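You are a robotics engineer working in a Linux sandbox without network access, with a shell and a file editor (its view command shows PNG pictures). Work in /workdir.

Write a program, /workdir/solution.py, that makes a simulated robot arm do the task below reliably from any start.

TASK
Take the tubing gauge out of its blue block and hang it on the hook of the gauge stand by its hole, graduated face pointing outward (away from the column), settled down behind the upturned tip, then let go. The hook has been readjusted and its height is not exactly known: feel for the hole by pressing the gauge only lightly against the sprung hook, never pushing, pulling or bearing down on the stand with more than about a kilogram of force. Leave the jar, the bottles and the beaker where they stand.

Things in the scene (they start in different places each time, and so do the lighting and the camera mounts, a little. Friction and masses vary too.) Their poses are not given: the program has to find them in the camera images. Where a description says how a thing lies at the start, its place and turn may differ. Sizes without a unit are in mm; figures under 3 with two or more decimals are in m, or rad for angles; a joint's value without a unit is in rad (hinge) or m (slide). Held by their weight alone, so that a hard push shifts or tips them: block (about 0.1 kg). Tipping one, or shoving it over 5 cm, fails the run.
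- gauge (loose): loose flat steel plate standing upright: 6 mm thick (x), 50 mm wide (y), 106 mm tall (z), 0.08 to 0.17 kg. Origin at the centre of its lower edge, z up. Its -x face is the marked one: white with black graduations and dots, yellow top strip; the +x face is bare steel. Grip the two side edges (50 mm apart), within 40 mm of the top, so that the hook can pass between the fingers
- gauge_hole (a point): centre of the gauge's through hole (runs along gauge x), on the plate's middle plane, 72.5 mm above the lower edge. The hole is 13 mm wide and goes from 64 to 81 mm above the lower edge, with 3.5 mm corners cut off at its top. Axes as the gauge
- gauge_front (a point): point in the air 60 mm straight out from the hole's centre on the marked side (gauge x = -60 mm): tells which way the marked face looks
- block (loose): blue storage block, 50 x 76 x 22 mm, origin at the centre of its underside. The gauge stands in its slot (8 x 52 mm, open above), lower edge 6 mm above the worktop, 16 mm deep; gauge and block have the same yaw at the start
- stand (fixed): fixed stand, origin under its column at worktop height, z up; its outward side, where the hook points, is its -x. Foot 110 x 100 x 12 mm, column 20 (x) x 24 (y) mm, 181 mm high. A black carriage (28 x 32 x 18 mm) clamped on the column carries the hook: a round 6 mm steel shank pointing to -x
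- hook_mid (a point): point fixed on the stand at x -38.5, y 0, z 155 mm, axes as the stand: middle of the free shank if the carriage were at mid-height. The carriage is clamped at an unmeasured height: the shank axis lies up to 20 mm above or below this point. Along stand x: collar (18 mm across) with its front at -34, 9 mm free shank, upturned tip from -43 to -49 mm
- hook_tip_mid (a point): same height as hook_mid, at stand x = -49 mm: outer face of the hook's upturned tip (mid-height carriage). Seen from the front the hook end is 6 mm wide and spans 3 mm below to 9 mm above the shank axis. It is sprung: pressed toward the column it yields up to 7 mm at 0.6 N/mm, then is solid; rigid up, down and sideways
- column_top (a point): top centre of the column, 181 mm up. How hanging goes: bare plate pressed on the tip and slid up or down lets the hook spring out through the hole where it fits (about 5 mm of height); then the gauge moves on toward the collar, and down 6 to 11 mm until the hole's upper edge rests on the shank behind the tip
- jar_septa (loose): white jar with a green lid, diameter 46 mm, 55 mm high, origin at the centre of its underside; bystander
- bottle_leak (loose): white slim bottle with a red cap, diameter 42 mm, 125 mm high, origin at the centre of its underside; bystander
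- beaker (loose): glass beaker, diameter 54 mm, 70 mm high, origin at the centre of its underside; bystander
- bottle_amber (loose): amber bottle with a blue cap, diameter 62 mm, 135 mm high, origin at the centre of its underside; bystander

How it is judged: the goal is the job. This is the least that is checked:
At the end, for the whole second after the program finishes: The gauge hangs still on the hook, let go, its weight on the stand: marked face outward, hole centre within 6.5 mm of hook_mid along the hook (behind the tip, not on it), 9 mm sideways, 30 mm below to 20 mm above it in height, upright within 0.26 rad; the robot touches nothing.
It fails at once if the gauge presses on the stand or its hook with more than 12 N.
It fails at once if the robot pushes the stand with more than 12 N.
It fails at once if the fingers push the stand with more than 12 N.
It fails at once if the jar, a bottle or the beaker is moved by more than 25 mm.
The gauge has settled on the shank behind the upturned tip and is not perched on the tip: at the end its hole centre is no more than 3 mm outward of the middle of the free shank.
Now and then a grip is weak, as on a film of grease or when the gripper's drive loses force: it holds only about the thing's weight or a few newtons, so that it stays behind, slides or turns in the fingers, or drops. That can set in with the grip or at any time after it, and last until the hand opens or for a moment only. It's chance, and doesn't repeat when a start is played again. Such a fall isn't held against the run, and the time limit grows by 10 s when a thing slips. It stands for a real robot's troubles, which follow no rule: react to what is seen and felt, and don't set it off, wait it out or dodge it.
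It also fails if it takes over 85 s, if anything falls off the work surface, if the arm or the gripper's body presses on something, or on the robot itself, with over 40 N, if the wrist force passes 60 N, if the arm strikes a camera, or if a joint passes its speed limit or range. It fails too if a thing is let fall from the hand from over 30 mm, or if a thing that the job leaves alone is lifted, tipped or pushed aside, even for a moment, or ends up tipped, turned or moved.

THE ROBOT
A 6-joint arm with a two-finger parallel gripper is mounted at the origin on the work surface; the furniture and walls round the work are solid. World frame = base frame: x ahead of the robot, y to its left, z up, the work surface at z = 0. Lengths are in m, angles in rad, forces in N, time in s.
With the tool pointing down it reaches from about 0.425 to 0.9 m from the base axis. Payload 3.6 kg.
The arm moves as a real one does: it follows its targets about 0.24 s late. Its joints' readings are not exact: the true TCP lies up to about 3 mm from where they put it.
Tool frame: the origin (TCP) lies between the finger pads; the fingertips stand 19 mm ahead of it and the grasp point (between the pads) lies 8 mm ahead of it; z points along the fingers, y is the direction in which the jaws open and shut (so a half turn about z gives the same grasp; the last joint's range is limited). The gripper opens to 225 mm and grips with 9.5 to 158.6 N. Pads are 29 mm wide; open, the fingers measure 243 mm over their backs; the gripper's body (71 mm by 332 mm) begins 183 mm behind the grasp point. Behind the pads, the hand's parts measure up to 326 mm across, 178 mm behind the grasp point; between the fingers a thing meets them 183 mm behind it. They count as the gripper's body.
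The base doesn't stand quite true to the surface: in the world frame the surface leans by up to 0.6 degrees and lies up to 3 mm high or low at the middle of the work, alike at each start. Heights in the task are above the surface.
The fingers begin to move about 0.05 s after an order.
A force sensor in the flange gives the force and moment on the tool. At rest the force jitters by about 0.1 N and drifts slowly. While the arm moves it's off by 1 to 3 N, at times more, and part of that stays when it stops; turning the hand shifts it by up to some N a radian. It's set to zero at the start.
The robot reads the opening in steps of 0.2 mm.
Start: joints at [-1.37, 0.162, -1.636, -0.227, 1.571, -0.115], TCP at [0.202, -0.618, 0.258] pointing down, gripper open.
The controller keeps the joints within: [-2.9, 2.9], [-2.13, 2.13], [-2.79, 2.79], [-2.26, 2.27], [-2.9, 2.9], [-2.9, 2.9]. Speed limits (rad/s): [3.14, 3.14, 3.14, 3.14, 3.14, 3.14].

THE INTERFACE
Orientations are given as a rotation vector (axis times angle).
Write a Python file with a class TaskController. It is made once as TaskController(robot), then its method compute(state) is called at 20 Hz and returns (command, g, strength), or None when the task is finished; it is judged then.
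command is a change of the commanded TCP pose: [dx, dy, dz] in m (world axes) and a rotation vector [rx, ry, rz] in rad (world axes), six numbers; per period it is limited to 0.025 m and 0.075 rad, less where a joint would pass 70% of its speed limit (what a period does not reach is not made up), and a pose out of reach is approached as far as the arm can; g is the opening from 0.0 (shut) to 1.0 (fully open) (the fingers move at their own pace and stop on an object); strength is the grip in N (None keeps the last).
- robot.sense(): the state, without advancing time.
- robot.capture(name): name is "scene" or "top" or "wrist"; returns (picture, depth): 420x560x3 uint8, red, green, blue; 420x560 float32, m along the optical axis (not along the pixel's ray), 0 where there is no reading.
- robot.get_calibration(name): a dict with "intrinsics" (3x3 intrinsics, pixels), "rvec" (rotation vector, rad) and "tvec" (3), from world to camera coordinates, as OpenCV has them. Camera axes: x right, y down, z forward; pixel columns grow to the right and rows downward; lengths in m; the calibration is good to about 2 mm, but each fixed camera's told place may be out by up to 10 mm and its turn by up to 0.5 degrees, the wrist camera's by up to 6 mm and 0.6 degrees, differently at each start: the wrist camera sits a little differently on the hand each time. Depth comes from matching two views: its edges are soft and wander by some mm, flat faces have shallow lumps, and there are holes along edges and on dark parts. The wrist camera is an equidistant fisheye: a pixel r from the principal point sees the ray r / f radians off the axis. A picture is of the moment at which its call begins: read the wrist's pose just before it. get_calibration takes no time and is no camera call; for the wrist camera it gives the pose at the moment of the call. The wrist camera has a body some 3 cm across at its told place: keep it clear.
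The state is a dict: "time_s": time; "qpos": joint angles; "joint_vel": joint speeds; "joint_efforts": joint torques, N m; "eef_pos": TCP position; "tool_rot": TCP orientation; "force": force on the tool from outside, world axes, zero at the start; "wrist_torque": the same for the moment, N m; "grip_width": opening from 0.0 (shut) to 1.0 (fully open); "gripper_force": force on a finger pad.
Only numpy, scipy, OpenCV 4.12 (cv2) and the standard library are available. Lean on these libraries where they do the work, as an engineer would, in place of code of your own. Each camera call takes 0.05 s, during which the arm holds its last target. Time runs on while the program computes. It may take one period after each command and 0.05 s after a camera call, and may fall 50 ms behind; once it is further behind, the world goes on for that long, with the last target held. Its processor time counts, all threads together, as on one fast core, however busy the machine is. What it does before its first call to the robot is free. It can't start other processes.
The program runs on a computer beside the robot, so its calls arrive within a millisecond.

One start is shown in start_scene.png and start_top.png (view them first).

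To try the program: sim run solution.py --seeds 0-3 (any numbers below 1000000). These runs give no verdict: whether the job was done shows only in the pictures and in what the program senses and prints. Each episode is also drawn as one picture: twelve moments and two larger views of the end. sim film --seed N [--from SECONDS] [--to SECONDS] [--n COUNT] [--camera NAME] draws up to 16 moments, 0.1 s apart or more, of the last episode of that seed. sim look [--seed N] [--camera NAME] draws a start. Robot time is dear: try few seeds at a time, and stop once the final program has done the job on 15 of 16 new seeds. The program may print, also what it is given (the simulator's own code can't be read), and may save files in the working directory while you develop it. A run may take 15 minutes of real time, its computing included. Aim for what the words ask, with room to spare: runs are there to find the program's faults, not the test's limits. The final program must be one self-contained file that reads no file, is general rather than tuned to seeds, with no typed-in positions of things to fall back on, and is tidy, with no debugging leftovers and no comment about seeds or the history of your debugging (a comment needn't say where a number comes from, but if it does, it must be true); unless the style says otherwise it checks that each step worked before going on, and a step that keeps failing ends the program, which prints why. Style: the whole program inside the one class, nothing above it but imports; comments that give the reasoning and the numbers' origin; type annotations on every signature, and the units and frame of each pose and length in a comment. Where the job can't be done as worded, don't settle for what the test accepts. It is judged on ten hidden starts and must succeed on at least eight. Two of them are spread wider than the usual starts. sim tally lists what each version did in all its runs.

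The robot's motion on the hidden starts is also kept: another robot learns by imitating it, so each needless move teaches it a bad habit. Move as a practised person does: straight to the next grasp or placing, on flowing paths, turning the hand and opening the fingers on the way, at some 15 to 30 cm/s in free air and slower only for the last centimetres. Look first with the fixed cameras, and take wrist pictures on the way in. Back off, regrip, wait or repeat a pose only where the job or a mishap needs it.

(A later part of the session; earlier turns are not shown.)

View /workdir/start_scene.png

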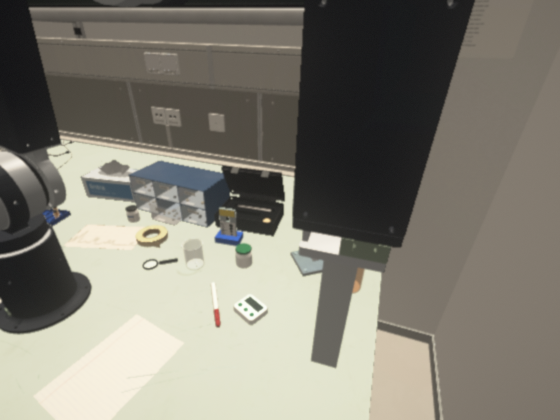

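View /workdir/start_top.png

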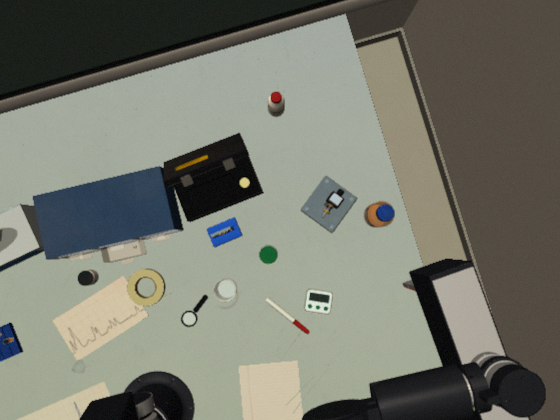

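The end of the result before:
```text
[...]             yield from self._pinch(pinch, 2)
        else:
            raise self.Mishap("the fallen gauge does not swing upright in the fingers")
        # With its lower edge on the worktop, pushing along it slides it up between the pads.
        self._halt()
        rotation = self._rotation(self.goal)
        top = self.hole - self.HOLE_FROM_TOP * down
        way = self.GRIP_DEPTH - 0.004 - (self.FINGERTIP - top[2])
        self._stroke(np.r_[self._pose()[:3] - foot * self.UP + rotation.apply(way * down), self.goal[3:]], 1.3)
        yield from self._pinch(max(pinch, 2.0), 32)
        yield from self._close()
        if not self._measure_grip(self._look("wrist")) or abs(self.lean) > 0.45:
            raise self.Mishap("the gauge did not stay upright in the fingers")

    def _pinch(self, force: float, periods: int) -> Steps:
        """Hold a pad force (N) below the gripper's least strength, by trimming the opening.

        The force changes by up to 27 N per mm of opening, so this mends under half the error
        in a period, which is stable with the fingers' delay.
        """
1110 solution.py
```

```bash
cd /workdir && wc -l solution.py && sed -n 1,100p solution.py
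```

```bash
cd /workdir && sed -n 560,860p solution.py
```

```bash
cd /workdir && sed -n 860,1120p solution.py
```

```text
1110 solution.py
from collections.abc import Generator
from typing import Any, NamedTuple

import cv2
import numpy as np
from scipy.spatial import cKDTree
from scipy.spatial.transform import Rotation


class TaskController:
    """Takes the tubing gauge out of its block and hangs it on the stand's sprung hook.

    The fixed cameras give the rough layout. The wrist camera then measures the gauge and the hook
    on the way in; as both are in the same pictures, its mounting error and the arm's cancel.
    The hook is felt for with the moment at the flange, and the shank with the vertical force.

    Lengths are in m, angles in rad, forces in N and times in s throughout. Frames:
      world  the robot's base, z up.
      tool   origin at the TCP, z along the fingers, y along the jaws, x toward the wrist camera.
      stand  origin under the column, z up, the hook pointing to -x.
    A pose is (x, y, z, yaw, pitch, roll) of the TCP in the world frame. With pitch and roll zero
    the tool points down and its x axis heads along yaw; pitch turns it about the jaws' axis.
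    """

    # What compute() hands back: pose change (world frame), opening (0 to 1), grip force.
    Command = tuple[np.ndarray, float, float]
    # Every step of the job is a generator that yields one command a period.
    Steps = Generator[Command, None, Any]

    class Mishap(Exception):
        """A step went wrong in a way that finding and gripping the gauge anew can mend."""

    class View(NamedTuple):
        """One picture; every array but eye has one entry per pixel."""

        hsv: np.ndarray
        rgb: np.ndarray
        valid: np.ndarray  # has a depth reading
        world: np.ndarray  # point seen, m, world frame
        tool: np.ndarray  # point seen, m, tool frame
        rays: np.ndarray  # direction of sight, world frame
        eye: np.ndarray  # the camera's place, m, world frame

    class Lying(NamedTuple):
        """A fallen gauge, in the world frame."""

        centre: np.ndarray  # of its upper face, m
        up: np.ndarray  # unit vector from its lower edge to its top
        normal: np.ndarray  # unit vector out of its upper face
        marked: bool  # the upper face is the marked one
        floor: float  # height of the worktop there, m

    # The robot, from its description.
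    PERIOD = 0.05  # s
    JAW_SPAN = 0.225  # m, fully open
    FINGERTIP = 0.019  # m, tool z
    WRIST_LIMIT = 2.87  # rad, just inside the last joint's 2.9
    # Fitted to the arm's joint and pose readings: the wrist centre lies this far behind the TCP
    # (m, tool z) and this far to the side of the plane that the first joint turns (m).
    WRIST_BACK, WRIST_OFFSET = 0.369, 0.0748
    # From the force sensor to the gauge's hole (m, tool z), measured against the hook's spring.
    LEVER = 0.30

    # The gauge, from its description (m, along its own axes).
    GAUGE_THICK, GAUGE_WIDTH, GAUGE_HEIGHT = 0.006, 0.050, 0.106
    HOLE_FROM_FOOT, HOLE_FROM_TOP = 0.0725, 0.0335

    # The stand, from its description (m, stand frame).
    FOOT_TOP, HOOK_MID, COLUMN_TOP = 0.012, 0.155, 0.181
    TIP_X, COLLAR_FRONT_X = -0.049, -0.034
    COLLAR_X = -0.0325  # middle of the brass collar, which is about 3 mm thick in the pictures
    HOOK_SPRING = 600.0  # N/m
    # Height of the hole's centre over the shank's axis (m). The hook's end spans -3 to +9 mm, so
    # it passes best at +3 mm; the 17 mm hole rests on the 6 mm shank at 3 - 8.5 mm.
    PASS_HEIGHT, REST_HEIGHT = 0.003, -0.0055

    # Choices.
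    SPEED, TURN_RATE = 0.30, 1.42  # peaks in free air, m/s and rad/s (1.5 rad/s is the limit)
    GRIP_DEPTH = 0.036  # m of the gauge's top between the pads: within the 40 mm allowed
    OPEN_WIDTH, CLOSE_WIDTH = 0.080, 0.063  # m, coming in on the gauge and at its sides
    GRIP, FIRM_GRIP = 60.0, 150.0  # N, as a rule and once the gauge has slid
    LOOK_HEIGHT = 0.24  # m, world z of the TCP with the fingertips above everything on the bench
    ATTEMPTS = 5

    UP = np.array([0.0, 0.0, 1.0])

    def __init__(self, robot: Any) -> None:
        self.robot = robot
        self.rays = {name: self._pixel_rays(name) for name in ("top", "scene", "wrist")}
        self.state = robot.sense()

        # Motion: the pose last commanded, the pose once all strokes have run, and those strokes
        # as (start time, duration, pose change).
        self.command = self._pose()
        self.goal = self.command.copy()
        self.strokes: list[tuple[float, float, np.ndarray]] = []
        self.clock = 0.0
        self.opening, self.strength = self.JAW_SPAN, self.GRIP  # m, N

        # Force and moment readings (world frame), and their value when nothing is touched.
```

```text
        """
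        for _ in range(periods):
            self.opening += 0.000013 * (self.state["gripper_force"] - force)
            yield from self._tick()

    # ------------------------------------------------------------------ geometry

    @staticmethod
    def _wrap(angle: float) -> float:
        return (angle + np.pi) % (2 * np.pi) - np.pi

    @staticmethod
    def _heading(yaw: float) -> np.ndarray:
        return np.array([np.cos(yaw), np.sin(yaw), 0.0])

    @staticmethod
    def _rotation(pose: np.ndarray) -> Rotation:
        """From the tool frame to the world frame."""
        return Rotation.from_euler("ZXY", [pose[3], np.pi + pose[5], pose[4]])

    def _within_wrist(self, pose: np.ndarray) -> tuple[np.ndarray, float]:
        """The pose with the nearest yaw that the last joint reaches, and the yaw given up."""
        pose, shortfall = pose.copy(), 0.0
        for _ in range(3):  # with the tool tilted, the yaw and the first joint affect each other
            axes = self._rotation(pose).as_matrix()
            wrist = pose[:3] - self.WRIST_BACK * axes[:, 2]
            base = np.arctan2(wrist[1], wrist[0]) - np.arcsin(self.WRIST_OFFSET / np.hypot(*wrist[:2]))
            side = self._heading(base + np.pi / 2) @ axes
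            turn = np.arctan2(side[0], -side[1])
            excess = turn - np.clip(turn, -self.WRIST_LIMIT, self.WRIST_LIMIT)
            pose[3] = base + turn + self._wrap(pose[3] - base - turn) - excess
            shortfall += abs(excess)
        return pose, shortfall

    def _grasp_yaw(self) -> float:
        """Camera on the bare side, where it will see the hook, unless the last joint forbids."""
        plain, shortfall = self._within_wrist(np.r_[self.gauge_top, self.gauge_yaw, 0.0, 0.0])
        flipped = self._within_wrist(np.r_[self.gauge_top, self.gauge_yaw + np.pi, 0.0, 0.0])[0]
        return (plain if shortfall < 0.02 else flipped)[3]

    def _flat_grasp(self, lying: Lying, along: float, side: float = 0.0) -> np.ndarray:
        """Pose with the jaws across a fallen gauge and the fingertips 1 mm above its underside.

        They are along (m) from its middle toward its top. With side +1 the camera is over its
        lower edge, with -1 over its top; with no side given, the shorter turn decides.
        """
        tips = lying.centre + along * lying.up - (self.GAUGE_THICK - 0.001) * lying.normal
        best, cost = None, np.inf
        for way in (side,) if side else (1.0, -1.0):
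            jaws = way * np.cross(lying.normal, lying.up)
            pitch = np.clip(-way * np.arcsin(lying.up[2]), -0.3, 0.3)
            pose = np.r_[tips, np.arctan2(jaws[0], -jaws[1]), pitch, -np.arcsin(jaws[2])]
            pose[:3] -= self._rotation(pose).apply(self.FINGERTIP * self.UP)
            pose, shortfall = self._within_wrist(pose)
            turn = abs(pose[3] - self.goal[3]) + (2 * np.pi if shortfall else 0.0)
            if turn < cost:
                best, cost = pose, turn
        return best

    def _top_grasp(self, lying: Lying, points: np.ndarray) -> np.ndarray | None:
        """Pose that pinches a fallen gauge's last 12 mm, if it fits among points (m, world).

        So short a contact makes a pivot, and it lies well inside the 29 mm wide pads. The
        camera is over the gauge's lower edge, from where it sees the whole swing.
        """
        pose = self._flat_grasp(lying, self.GAUGE_HEIGHT / 2 - 0.012 + 0.0145, 1.0)
        square = abs(self._rotation(pose).apply([0.0, 1.0, 0.0]) @ lying.up) < 0.03
        return pose if square and np.hypot(*pose[:2]) > 0.41 and self._hand_fits(pose, points) else None

    def _clear_spot(self, lying: Lying, points: np.ndarray) -> Lying:
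        """The nearest way to lay the gauge among points (m, world) that allows the grasp at its top."""
        height = points[:, 2] - lying.floor
        spots = points[np.abs(height) < 0.004][::60]
        things = points[height > 0.008]
        # The gauge reaches 59 mm from its centre, and the fingers stand beside it.
        spots = spots[cKDTree(things[::3, :2]).query(spots[:, :2])[0] > 0.068]
        spots = spots[np.abs(np.hypot(*spots[:, :2].T) - 0.54) < 0.1]  # well within reach
        for spot in spots[np.argsort(np.linalg.norm(spots - lying.centre, axis=1))][:40]:
            # Its top points outward and aside: straight out, the last joint is at its limit.
            ups = [self._heading(np.arctan2(spot[1], spot[0]) + turn) for turn in (-1.5, -0.9, 0.9, 1.5)]
            for index in np.argsort([-up @ lying.up for up in ups]):
                laid = self.Lying(spot + self.GAUGE_THICK * self.UP, ups[index], self.UP, lying.marked, spot[2])
                if self._top_grasp(laid, things) is not None:
                    return laid
        raise RuntimeError("there is no clear spot to lay the fallen gauge on")

    def _hand_fits(self, pose: np.ndarray, points: np.ndarray) -> bool:
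        """Whether the hand at pose is clear of points (m, world frame).

        The boxes (m, tool frame) enclose the fingers at CLOSE_WIDTH, their carriers and the body,
        as the cameras see them, with some 3 mm to spare.
        """
        x, y, z = self._rotation(pose).inv().apply(points - pose[:3]).T
        x, y = np.abs(x), np.abs(y)
        fingers = (x < 0.018) & (y < 0.046) & (z < np.where(y > 0.030, 0.012, -0.010))
        carriers = (x < 0.034) & (y < 0.085) & (z < -0.160)
        body = (x < 0.040) & (y < 0.170) & (z < -0.182)
        return np.count_nonzero(fingers | carriers | body) < 6

    def _on_stand(self, x: float, height: float) -> np.ndarray:
        """World point over the hook's line at stand x and world z height (m)."""
        return np.r_[(self.hook + (x - self.COLLAR_X) * self._heading(self.stand_yaw))[:2], height]

    def _to_stand(self, vectors: np.ndarray) -> np.ndarray:
        """From world axes to the stand's."""
        return Rotation.from_euler("z", -self.stand_yaw).apply(vectors)

    def _hang_pose(self, face_x: float, floor: float = 0.0) -> np.ndarray:
        """Pose with the gauge upright and its hole in line with the hook.

        The bare face is at stand x face_x, and the hole no lower than world z floor (m).
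        """
        # The loaded arm comes to rest about 0.5 mm above its target.
        height = max(self.hook[2] + self.PASS_HEIGHT - 0.0005, floor)
        hole = self._on_stand(face_x - self.GAUGE_THICK / 2, height)
        pitch = -self.lean if abs(self.lean) > 0.05 else 0.0
        pose = self._within_wrist(np.r_[hole, self.stand_yaw + np.pi * self.flipped, pitch, 0.0])[0]
        pose[:3] -= self._rotation(pose).apply(self.hole)
        return pose

    def _obstacle_height(self, start: np.ndarray, end: np.ndarray) -> float:
        """Height over the worktop (m) of what stands within 50 mm of a line (m, world frame)."""
        offsets, line = self.obstacles[:, :2] - start[:2], end[:2] - start[:2]
        along = np.clip(offsets @ line / max(line @ line, 1e-9), 0.0, 1.0)
        heights = self.obstacles[np.linalg.norm(offsets - along[:, None] * line, axis=1) < 0.05, 2]
        return float(np.sort(heights)[-5]) if len(heights) >= 5 else 0.0  # strays are left out

    # ------------------------------------------------------------------ sensing

    def _pose(self) -> np.ndarray:
        """The measured pose, its yaw unwound as the joints are."""
        axes = Rotation.from_rotvec(self.state["tool_rot"]).as_matrix()
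        wound = self.state["qpos"][0] - self.state["qpos"][5]
        yaw = wound + self._wrap(np.arctan2(axes[0, 1], -axes[1, 1]) - wound)
        return np.r_[self.state["eef_pos"], yaw, np.arctan2(axes[2, 0], -axes[2, 2]), -np.arcsin(axes[2, 1])]

    def _width(self) -> float:
        """The jaws' opening, m."""
        return self.state["grip_width"] * self.JAW_SPAN

    def _hole_in_world(self) -> np.ndarray:
        return self.state["eef_pos"] + Rotation.from_rotvec(self.state["tool_rot"]).apply(self.hole)

    def _face_x(self) -> float:
        """Stand x (m) of the held gauge's bare face."""
        return self._to_stand(self._hole_in_world() - self.hook)[0] + self.COLLAR_X + self.GAUGE_THICK / 2

    def _load(self) -> np.ndarray:
        """Force on the tool since zeroing, N, stand axes."""
        return self._to_stand((np.mean(self.wrenches[-2:], axis=0) - self.zero)[:3])

    def _press(self) -> float:
        """Force (N) of the gauge toward the column, from the moment, which is much less noisy."""
        moment = self._to_stand((np.mean(self.wrenches[-2:], axis=0) - self.zero)[3:])
        return moment[1] / (self.LEVER * np.cos(self.goal[4]))

    def _jammed(self) -> bool:
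        """Whether the gauge bears on the hook harder than its spring alone explains."""
        return bool(self._press() > 3.0 or np.abs(self._load()).max() > 4.5)

    def _check_grip(self, view: View) -> bool:
        """Measure the gauge in the hand anew, and squeeze harder if it has moved (True)."""
        hole, lean = self.hole, self.lean
        self._measure_grip(view)
        slid = bool(np.linalg.norm(self.hole - hole) > 0.003 or abs(self.lean - lean) > 0.07)
        if slid:
            self.strength = self.FIRM_GRIP
        return slid

    # ------------------------------------------------------------------ motion

    def _shifted(self, offset: np.ndarray) -> np.ndarray:
        """The goal pose moved by offset (m, world frame)."""
        return self.goal + np.r_[offset, 0.0, 0.0, 0.0]

    def _duration(self, change: np.ndarray) -> float:
        """Of a stroke, whose peak speed is 1.5 times its mean."""
        return 1.5 * max(np.linalg.norm(change[:3]) / self.SPEED, np.linalg.norm(change[3:]) / self.TURN_RATE)

    def _stroke(self, goal: np.ndarray, least: float = 0.3, delay: float = 0.0) -> float:
        """Add a smooth move on to the pose goal, of least s or more; returns its duration.

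        Strokes that overlap in time add up, which rounds corners and blends in corrections.
        """
        change = goal - self.goal
        time = max(least, self._duration(change))
        self.strokes.append((self.clock + delay, time, change))
        self.goal = goal.copy()
        return time

    def _halt(self) -> None:
        self.strokes = []
        self.goal = self.command.copy()

    def _tick(self) -> Steps:
        """Command one period of the running strokes."""
        self.clock += self.PERIOD
        self.strokes = [stroke for stroke in self.strokes if stroke[0] + stroke[1] > self.clock + 1e-6]
        target = self.goal.copy()
        for start, time, change in self.strokes:
            phase = max((self.clock - start) / time, 0.0)
            target -= change * (1.0 - phase * phase * (3.0 - 2.0 * phase))
        # The controller drops whatever exceeds 25 mm or 0.075 rad, so stay just inside that.
        step = target - self.command
        step /= max(1.0, np.linalg.norm(step[:3]) / 0.024, np.linalg.norm(step[3:]) / 0.074)
        turn = self._rotation(self.command + step) * self._rotation(self.command).inv()
        self.command = self.command + step
        yield np.r_[step[:3], turn.as_rotvec()], self.opening / self.JAW_SPAN, self.strength
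        if self.holding and self._width() < self.GAUGE_WIDTH - 0.006:
            raise self.Mishap("the gauge has left the fingers")
        if self.holding and self.opening == 0.0 and self.state["gripper_force"] < 0.5 * self.GRIP:
            self.strength = self.FIRM_GRIP  # the drive is losing force

    def _ticks(self, count: int) -> Steps:
        for _ in range(count):
            yield from self._tick()

    def _finish(self) -> Steps:
        while self.strokes:
            yield from self._tick()

    def _settle(self, tolerance: float) -> Steps:
        """Give the lagging arm up to 0.5 s to come within tolerance (m) of the goal."""
        for _ in range(10):
            if np.linalg.norm(self.state["eef_pos"] - self.goal[:3]) < tolerance:
                return
            yield from self._tick()

    # ------------------------------------------------------------------ pictures

    def _pixel_rays(self, name: str) -> np.ndarray:
        """Each pixel's ray in the camera's frame, scaled to a depth of 1."""
        matrix = self.robot.get_calibration(name)["intrinsics"]
        rows, columns = np.mgrid[:420, :560]
        x, y = (columns - matrix[0, 2]) / matrix[0, 0], (rows - matrix[1, 2]) / matrix[1, 1]
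        if name == "wrist":  # equidistant fisheye
            angle = np.maximum(np.hypot(x, y), 1e-9)
            x, y = x * np.tan(angle) / angle, y * np.tan(angle) / angle
        return np.dstack([x, y, np.ones_like(x)]).astype(np.float32)

    def _look(self, name: str) -> View:
        state = self.robot.sense()
        calibration = self.robot.get_calibration(name)
        rgb, depth = self.robot.capture(name)
        axes = Rotation.from_rotvec(state["tool_rot"]).as_matrix()
        to_world = Rotation.from_rotvec(calibration["rvec"]).as_matrix().T
        eye = -to_world @ calibration["tvec"]
        if name == "wrist":
            eye -= axes @ self.mount
        points = self.rays[name] * depth[..., None]
        return self.View(hsv=cv2.cvtColor(rgb, cv2.COLOR_RGB2HSV), rgb=rgb, valid=depth > 0,
                         world=cv2.transform(points, np.c_[to_world, eye]),
                         tool=cv2.transform(points, axes.T @ np.c_[to_world, eye - state["eef_pos"]]),
                         rays=cv2.transform(self.rays[name], to_world), eye=eye)

    @staticmethod
    def _on_level(view: View, mask: np.ndarray, height: float) -> np.ndarray:
        """World x and y (m) where the masked pixels' rays reach world z height.

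        Colour edges are sharper than depth edges, so outlines of known height are taken so.
        """
        rays = view.rays[mask]
        return (view.eye + rays * (height - view.eye[2]) / rays[:, 2:])[:, :2].astype(np.float32)

    @staticmethod
    def _colour(view: View, hue: tuple[int, int], saturation: int) -> np.ndarray:
        """Pixels in a range of hue (0 to 180) of at least this saturation, and not black."""
        return cv2.inRange(view.hsv, (hue[0], saturation, 35), (hue[1], 255, 255)) > 0

    @staticmethod
    def _blobs(mask: np.ndarray, least: int, most: int) -> list[np.ndarray]:
        """The connected parts of a mask that have least to most pixels."""
        count, labels, stats, _ = cv2.connectedComponentsWithStats(mask.astype(np.uint8))
        return [labels == i for i in range(1, count) if least <= stats[i, cv2.CC_STAT_AREA] <= most]

    @staticmethod
    def _morph(mask: np.ndarray, operation: int, size: int) -> np.ndarray:
        return cv2.morphologyEx(mask.astype(np.uint8), operation, np.ones((size, size), np.uint8)) > 0

    @staticmethod
    def _worktop(view: View) -> np.ndarray:
        """World z (m) of the worktop's plane under each pixel's point, as this camera sees it."""
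        points = view.world[::6, ::6][view.valid[::6, ::6]]
        points = points[np.abs(points[:, 2]) < 0.035]
        basis = np.c_[points[:, :2], np.ones(len(points))]
        plane = np.array([0.0, 0.0, np.median(points[:, 2])])
        for band in (0.012, 0.006, 0.003):
            inside = np.abs(basis @ plane - points[:, 2]) < band
            plane = np.linalg.lstsq(basis[inside], points[inside, 2], rcond=None)[0]
        plane = plane.astype(np.float32)
        return view.world[..., 0] * plane[0] + view.world[..., 1] * plane[1] + plane[2]

    def _hand_mask(self, view: View) -> np.ndarray:
        """Pixels of the fingers and the gripper's body, with their blurred depth edges."""
        x, y, z = np.abs(view.tool[..., 0]), np.abs(view.tool[..., 1]), view.tool[..., 2]
        fingers = (x < 0.025) & (np.abs(y - self._width() / 2 - 0.008) < 0.012) & (z < 0.022)
        body = (x < 0.05) & (z < -0.08)
        return self._morph(view.valid & (fingers | body), cv2.MORPH_DILATE, 7)

    # ------------------------------------------------------------------ the fixed cameras
```

```text

    def _survey(self) -> None:
        """The layout to within about 20 mm, which is as good as these cameras' told poses are."""
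        view = self._look("top")
        floor = self._worktop(view)
        height = np.where(view.valid, view.world[..., 2] - floor, -1.0)
        self._find_block(view, height, floor)
        self._find_stand(view, height, floor)
        standing = (height > 0.03) & (height < 0.23)  # the arm is higher than that
        points = np.c_[view.world[standing][:, :2], height[standing]]
        apart = np.linalg.norm(points[:, :2] - self.gauge_top[:2], axis=1) > 0.04
        apart &= np.linalg.norm(points[:, :2] - self._on_stand(-0.012, 0.0)[:2], axis=1) > 0.05
        self.obstacles = points[apart]
        # Until a face is seen, the better guess is the one that needs no long turn to undo.
        if np.cos(self.gauge_yaw - self.stand_yaw) < 0:
            self.gauge_yaw += np.pi
        self._read_face(self._look("scene"), 0.03)

    def _find_block(self, view: View, height: np.ndarray, floor: np.ndarray) -> None:
        """Of the blue things, the block is the one that measures 50 x 76 x 22 mm."""
        blue = self._colour(view, (100, 118), 90) & (height < 0.09)
        best = tolerance = 0.025  # m, summed over the three sizes
        for blob in self._blobs(self._morph(blue, cv2.MORPH_CLOSE, 5), 150, 1500):
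            centre, sides, angle = cv2.minAreaRect(self._on_level(view, blob, np.median(floor[blob]) + 0.022))
            misfit = (abs(min(sides) - 0.050) + abs(max(sides) - 0.076)
                      + abs(np.median(height[blob & blue]) - 0.022))
            if misfit < best:
                best = misfit
                self.gauge_top = np.r_[centre, 0.006 + self.GAUGE_HEIGHT]  # the slot's floor is 6 mm up
                self.gauge_yaw = np.radians(angle) + (np.pi / 2 if sides[0] > sides[1] else 0.0)
        if best == tolerance:
            raise RuntimeError("the top camera does not find the blue block")

    def _find_stand(self, view: View, height: np.ndarray, floor: np.ndarray) -> None:
        """The stand is a small thing of the column's height, with brass on it and its foot round it."""
        brass = self._colour(view, (10, 30), 80)
        best, found = 0.025, None  # m, summed misfit
        for blob in self._blobs((height > 0.11) & (height < 0.21), 60, 700):
            top = np.percentile(height[blob], 85)
            centre = view.world[blob & (height > top - 0.008)].mean(axis=0)
            radius = np.hypot(view.world[..., 0] - centre[0], view.world[..., 1] - centre[1])
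            ring = view.valid & (radius > 0.030) & (radius < 0.047)  # lies on the foot at any yaw
            collar = brass & self._morph(blob, cv2.MORPH_DILATE, 11) & (radius < 0.06)
            if ring.any() and collar.any():
                off_foot = height[ring] - self.FOOT_TOP
                misfit = (abs(top - self.COLUMN_TOP) + abs(np.median(off_foot))
                          + 0.02 * np.mean(np.abs(off_foot) > 0.01))
                if misfit < best:
                    best, found = misfit, (radius, ring, collar)
        if found is None:
            raise RuntimeError("the top camera does not find the stand")
        # The foot's outline, told from the worktop by colour, gives the yaw by its longer side,
        # and the brass collar tells which end is the front.
        radius, ring, collar = found
        low, rgb = view.valid & (height < 0.03), view.rgb.astype(np.float32)
        colour = np.median(rgb[low & ring], axis=0)
        contrast = np.linalg.norm(colour - np.median(rgb[low & (radius > 0.08) & (radius < 0.10)], axis=0))
        foot = low & (radius < 0.08)
        foot[foot] = np.linalg.norm(rgb[foot] - colour, axis=1) < 0.5 * contrast
        foot = max(self._blobs(self._morph(foot, cv2.MORPH_OPEN, 3), 1, foot.size), key=np.count_nonzero)
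        level = np.median(floor[foot])
        centre, sides, angle = cv2.minAreaRect(self._on_level(view, foot, level + self.FOOT_TOP))
        if abs(min(sides) - 0.100) > 0.02 or abs(max(sides) - 0.110) > 0.02:
            raise RuntimeError("the top camera does not see the outline of the stand's foot")
        self.stand_yaw = np.radians(angle) + (np.pi / 2 if sides[1] > sides[0] else 0.0)
        front = np.median(self._on_level(view, collar, level + self.HOOK_MID), axis=0) - centre
        if front @ self._heading(self.stand_yaw)[:2] > 0:
            self.stand_yaw -= np.pi
        self.hook = np.r_[centre, self.HOOK_MID] + self.COLLAR_X * self._heading(self.stand_yaw)

    def _read_face(self, view: View, margin: float) -> None:
        """Turn gauge_yaw round if the yellow strip says so, unless the gauge is seen edge-on.

        The strip is looked for within margin (m) of where it should be.
        """
        sight = view.eye - self.gauge_top
        facing = self._heading(self.gauge_yaw) @ sight / np.linalg.norm(sight)  # > 0: the bare side
        offset = view.world - (self.gauge_top - 0.010 * self.UP).astype(np.float32)
        near = view.valid & (np.abs(offset[..., 2]) < margin)
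        near &= np.hypot(offset[..., 0], offset[..., 1]) < self.GAUGE_WIDTH / 2 + margin
        if abs(facing) < 0.18 or np.count_nonzero(near) < 20:
            return
        marked = np.count_nonzero(near & self._colour(view, (17, 35), 65)) > 0.05 * np.count_nonzero(near)
        if marked == (facing > 0):
            self.gauge_yaw += np.pi
        self.face_known = True

    # ------------------------------------------------------------------ the wrist camera

    def _calibrate_wrist(self, view: View) -> None:
        """The red pads lie symmetrically about the TCP; where they seem to is the camera's error."""
        red = self._colour(view, (0, 12), 120) | self._colour(view, (172, 180), 120)
        points = view.tool[red & view.valid]
        points = points[(np.abs(points[:, 0]) < 0.03) & (np.abs(points[:, 2] + 0.04) < 0.07)]
        pads = [points[points[:, 1] * side > 0] for side in (-1, 1)]
        if min(len(pad) for pad in pads) < 50:
            raise RuntimeError("the wrist camera does not see both pads")
        for pad in pads:
            front = pad[pad[:, 2] > -0.055]  # nearest to where the gauge will be
            # The pads' rear ends lie at tool z -85 mm, as checked by touching the worktop.
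            self.mount += np.array([np.percentile(front[:, 0], [5, 95]).mean(), np.median(front[:, 1]),
                                    np.percentile(pad[:, 2], 3) + 0.085]) / 2

    def _find_standing_gauge(self, view: View) -> bool:
        """Refine gauge_top from the whole top edge, if that is seen near where it is thought."""
        offset = view.world - self.gauge_top.astype(np.float32)
        near = view.valid & (np.hypot(offset[..., 0], offset[..., 1]) < 0.055) & (np.abs(offset[..., 2]) < 0.015)
        blobs = self._blobs(near & ~self._hand_mask(view), 80, 5000)
        if not blobs:
            return False
        points = view.world[max(blobs, key=np.count_nonzero)]
        level = np.percentile(points[:, 2], 80)
        edge = points[points[:, 2] > level - 0.003]
        # The block's outline gave the yaw more finely than this edge does, unless it was turned.
        dx, dy = cv2.fitLine(np.ascontiguousarray(edge[:, :2]), cv2.DIST_L2, 0, 1e-4, 1e-4).ravel()[:2]
        turn = self._wrap(2 * (np.arctan2(-dx, dy) - self.gauge_yaw)) / 2
        yaw = self.gauge_yaw + (turn if abs(turn) > 0.08 else 0.0)
        normal, along = self._heading(yaw), self._heading(yaw + np.pi / 2)
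        ends = np.percentile(points[points[:, 2] > level - 0.008] @ along, [2, 98])
        if abs(ends[1] - ends[0] - 0.94 * self.GAUGE_WIDTH) > 0.004:  # partly hidden by a finger
            return False
        self.gauge_top = along * ends.mean() + normal * np.median(edge @ normal) + self.UP * np.median(edge[:, 2])
        self.gauge_yaw = yaw
        return True

    def _measure_grip(self, view: View) -> bool:
        """Find the held gauge's hole and lean from its face and its top edge.

        The pads centre it and square it, so it can only move in the tool's x-z plane. Two strips
        of it are used, outside the hole and the collar and inside the pads.
        """
        x, y, z = (view.tool[..., axis] for axis in range(3))
        strips = view.valid & (np.abs(np.abs(y) - 0.0145) < 0.004) & (np.hypot(x, z - 0.01) < 0.055)
        points = view.tool[strips][:, ::2].astype(np.float64)  # m, tool x and z
        gripped = points[(np.abs(points[:, 0]) < 0.016) & (points[:, 1] < self.FINGERTIP + 0.005)]
        if len(gripped) < 30:
            return False
        # Try every lean for the line through the gripped part that most points lie on. The face
        # in view changes where the plate points at the camera, at a lean of about -0.3.
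        leans = np.arange(-1.65, 1.65, 0.03)
        sides = np.where(leans > -0.3, 1.0, -1.0)
        normals = np.c_[np.cos(leans), -np.sin(leans)] * sides[:, None]
        levels = np.percentile(gripped @ normals.T, 65, axis=0)
        best = np.argmax(np.count_nonzero(np.abs(points @ normals.T - levels) < 0.0015, axis=0))
        normal, level = normals[best], levels[best]
        down = np.array([np.sin(leans[best]), np.cos(leans[best])])
        for _ in range(2):
            top = np.percentile(points[np.abs(points @ normal - level + 0.003) < 0.005] @ down, 1)
            face = points[(np.abs(points @ normal - level) < 0.002) & (points @ down > top + 0.006)]
            if len(face) < 30:
                return False
            line = cv2.fitLine(face, cv2.DIST_L2, 0, 1e-4, 1e-4).ravel()
            down = line[:2] * np.sign(line[:2] @ down)
            normal = np.array([down[1], -down[0]]) * sides[best]
            level = normal @ line[2:]
        rim = points[(np.abs(points @ normal - level + 0.003) < 0.0015) & (points @ down < top + 0.005)]
        if len(rim) > 15:  # the top edge's own face is in view, which is the more exact
            top = np.median(rim @ down)
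        hole = normal * (level - self.GAUGE_THICK / 2) + down * (top + self.HOLE_FROM_TOP)
        self.hole = np.array([hole[0], 0.0, hole[1]])
        self.lean = float(np.arctan2(down[0], down[1]))
        return True

    def _find_hook(self, view: View) -> bool:
        """Refine the hook's place from its brass collar, and its height from the shank's depth."""
        axes = Rotation.from_euler("z", self.stand_yaw).as_matrix()
        local = cv2.transform(view.world, axes.T @ np.c_[np.eye(3), -np.r_[self.hook[:2], 0.0]])
        x, y, z = (local[..., axis] for axis in range(3))  # m, stand axes, from under the collar
        off_plate = ((view.tool[..., 0] - self.hole[0]) * np.cos(self.lean)
                     - (view.tool[..., 2] - self.hole[2]) * np.sin(self.lean))
        held = (np.abs(view.tool[..., 1]) < 0.04) & (np.abs(off_plate) < 0.008)
        near = view.valid & ~held & (np.hypot(x, y) < 0.04) & (np.abs(z - self.HOOK_MID) < 0.036)
        brass = self._colour(view, (10, 30), 75) & self._morph(near, cv2.MORPH_DILATE, 7)
        for blob in self._blobs(brass, 30, 400):
            if np.count_nonzero(blob & near) < 10:
                continue
            level = np.percentile(z[blob & near], 70) - 0.005
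            outline = (self._on_level(view, blob, level) - self.hook[:2]) @ axes[:2, :2]
            if not 0.0135 < np.ptp(outline[:, 1]) < 0.023 or np.ptp(outline[:, 0]) > 0.020:  # 18 mm across
                continue
            centre = outline.mean(axis=0)
            behind, aside = x - centre[0], np.abs(y - centre[1])
            shank = near & (aside < 0.0018) & (np.abs(behind + 0.0065) < 0.0025)
            # The smaller brass bush can look as wide from aside, but has the carriage right behind it.
            carriage = near & (np.abs(aside - 0.012) < 0.003) & (np.abs(behind - 0.008) < 0.003)
            if np.count_nonzero(shank) < 8 or np.count_nonzero(carriage) > 15:
                continue
            level = float(np.median(z[shank])) - 0.0025  # this strip's mean height over the axis
            if abs(level - self.hook[2]) < 0.002:  # agrees with the last picture: average them
                level = (level + self.hook[2]) / 2
            self.hook = np.r_[self._on_level(view, blob, level + 0.002).mean(axis=0), level]
            return True
        return False

    def _hangs(self, view: View) -> bool:
        """Whether the gauge's top edge shows on both sides of the hook, where it rests."""
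        x, y, z = self._to_stand(view.world[view.valid & ~self._hand_mask(view)] - self.hook).T
        x = x + self.COLLAR_X  # m, stand frame; z is over the shank's axis
        beside = (np.abs(np.abs(y) - 0.016) < 0.005) & (np.abs(x + 0.04) < 0.018) & (z > 0.0) & (z < 0.04)
        if min(np.count_nonzero(beside & (y > 0)), np.count_nonzero(beside & (y < 0))) < 15:
            return False
        top = np.percentile(z[beside], 90)
        middle = np.median(x[beside & (z > top - 0.004)])
        # The height is what tells: perched on the tip, the gauge would be 6 mm higher.
        return bool(middle > self.TIP_X and abs(top - self.REST_HEIGHT - self.HOLE_FROM_TOP) < 0.0035)

    def _find_lying_gauge(self, view: View) -> Lying | None:
        """Grow flat faces from whatever is raised off the worktop, for one of the gauge's size."""
        floor = self._worktop(view)
        height = view.world[..., 2] - floor
        raised = view.valid & (height > 0.003) & (height < 0.09) & ~self._hand_mask(view)
        raised &= (view.hsv[..., 2] > 45) & ~self._colour(view, (100, 118), 90)  # not black or blue
        untried = self._morph(self._morph(raised, cv2.MORPH_CLOSE, 5), cv2.MORPH_ERODE, 13) & raised
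        for row, column in np.argwhere(untried[::8, ::8]) * 8:
            if not untried[row, column]:
                continue
            window = np.s_[max(row - 120, 0):row + 120, max(column - 120, 0):column + 120]
            points, seed = view.world[window], view.world[row, column]
            distance = np.linalg.norm(points - seed, axis=2)
            face = raised[window] & (distance < 0.008)
            for reach in (0.02, 0.05, 0.12, 0.12):  # m from the seed
                if np.count_nonzero(face) < 30:
                    break
                mean, axes = cv2.PCACompute(points[face], None)
                depth = (points - mean) @ axes[2]
                flat = raised[window] & (np.abs(depth) < 0.0018) & (distance < reach)
                flat = self._morph(self._morph(flat, cv2.MORPH_CLOSE, 3), cv2.MORPH_OPEN, 5)
                labels = cv2.connectedComponents(flat.astype(np.uint8))[1]
                face = flat & raised[window] & (labels == labels[min(row, 120), min(column, 120)])
            untried[window] &= ~face
            if np.count_nonzero(face) < 1000 or abs(axes[2, 2]) < 0.6:
                continue
            centre, sides, angle = cv2.minAreaRect((points[face] - mean) @ axes[:2].T)
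            if abs(min(sides) - self.GAUGE_WIDTH) > 0.008 or abs(max(sides) - self.GAUGE_HEIGHT) > 0.008:
                continue
            centre = mean[0] + centre @ axes[:2]
            up = self._heading(np.radians(angle) + (np.pi / 2 if sides[1] > sides[0] else 0.0))[:2] @ axes[:2]
            normal = axes[2] * np.sign(axes[2, 2])
            # The hole lies toward the top: fewer of the face's points are found there.
            to_hole = (self.HOLE_FROM_FOOT - self.GAUGE_HEIGHT / 2) * up
            solid = [np.count_nonzero(np.linalg.norm(points[face] - centre - way * to_hole, axis=1) < 0.007)
                     for way in (1, -1)]
            # The column can cut the stand's foot down to just the gauge's size.
            on_foot = np.linalg.norm((centre - self._on_stand(0.0, 0.0))[:2]) < 0.065
            if min(solid) > 0.7 * max(solid) or (
                    on_foot and np.median(np.abs(height[window][face] - self.FOOT_TOP)) < 0.002):
                continue
            yellow = np.count_nonzero(face & self._colour(view, (17, 33), 110)[window])
            return self.Lying(centre, up if solid[0] < solid[1] else -up, normal,
                              bool(yellow > 0.04 * np.count_nonzero(face)), float(np.median(floor[window][face])))
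        return None
```

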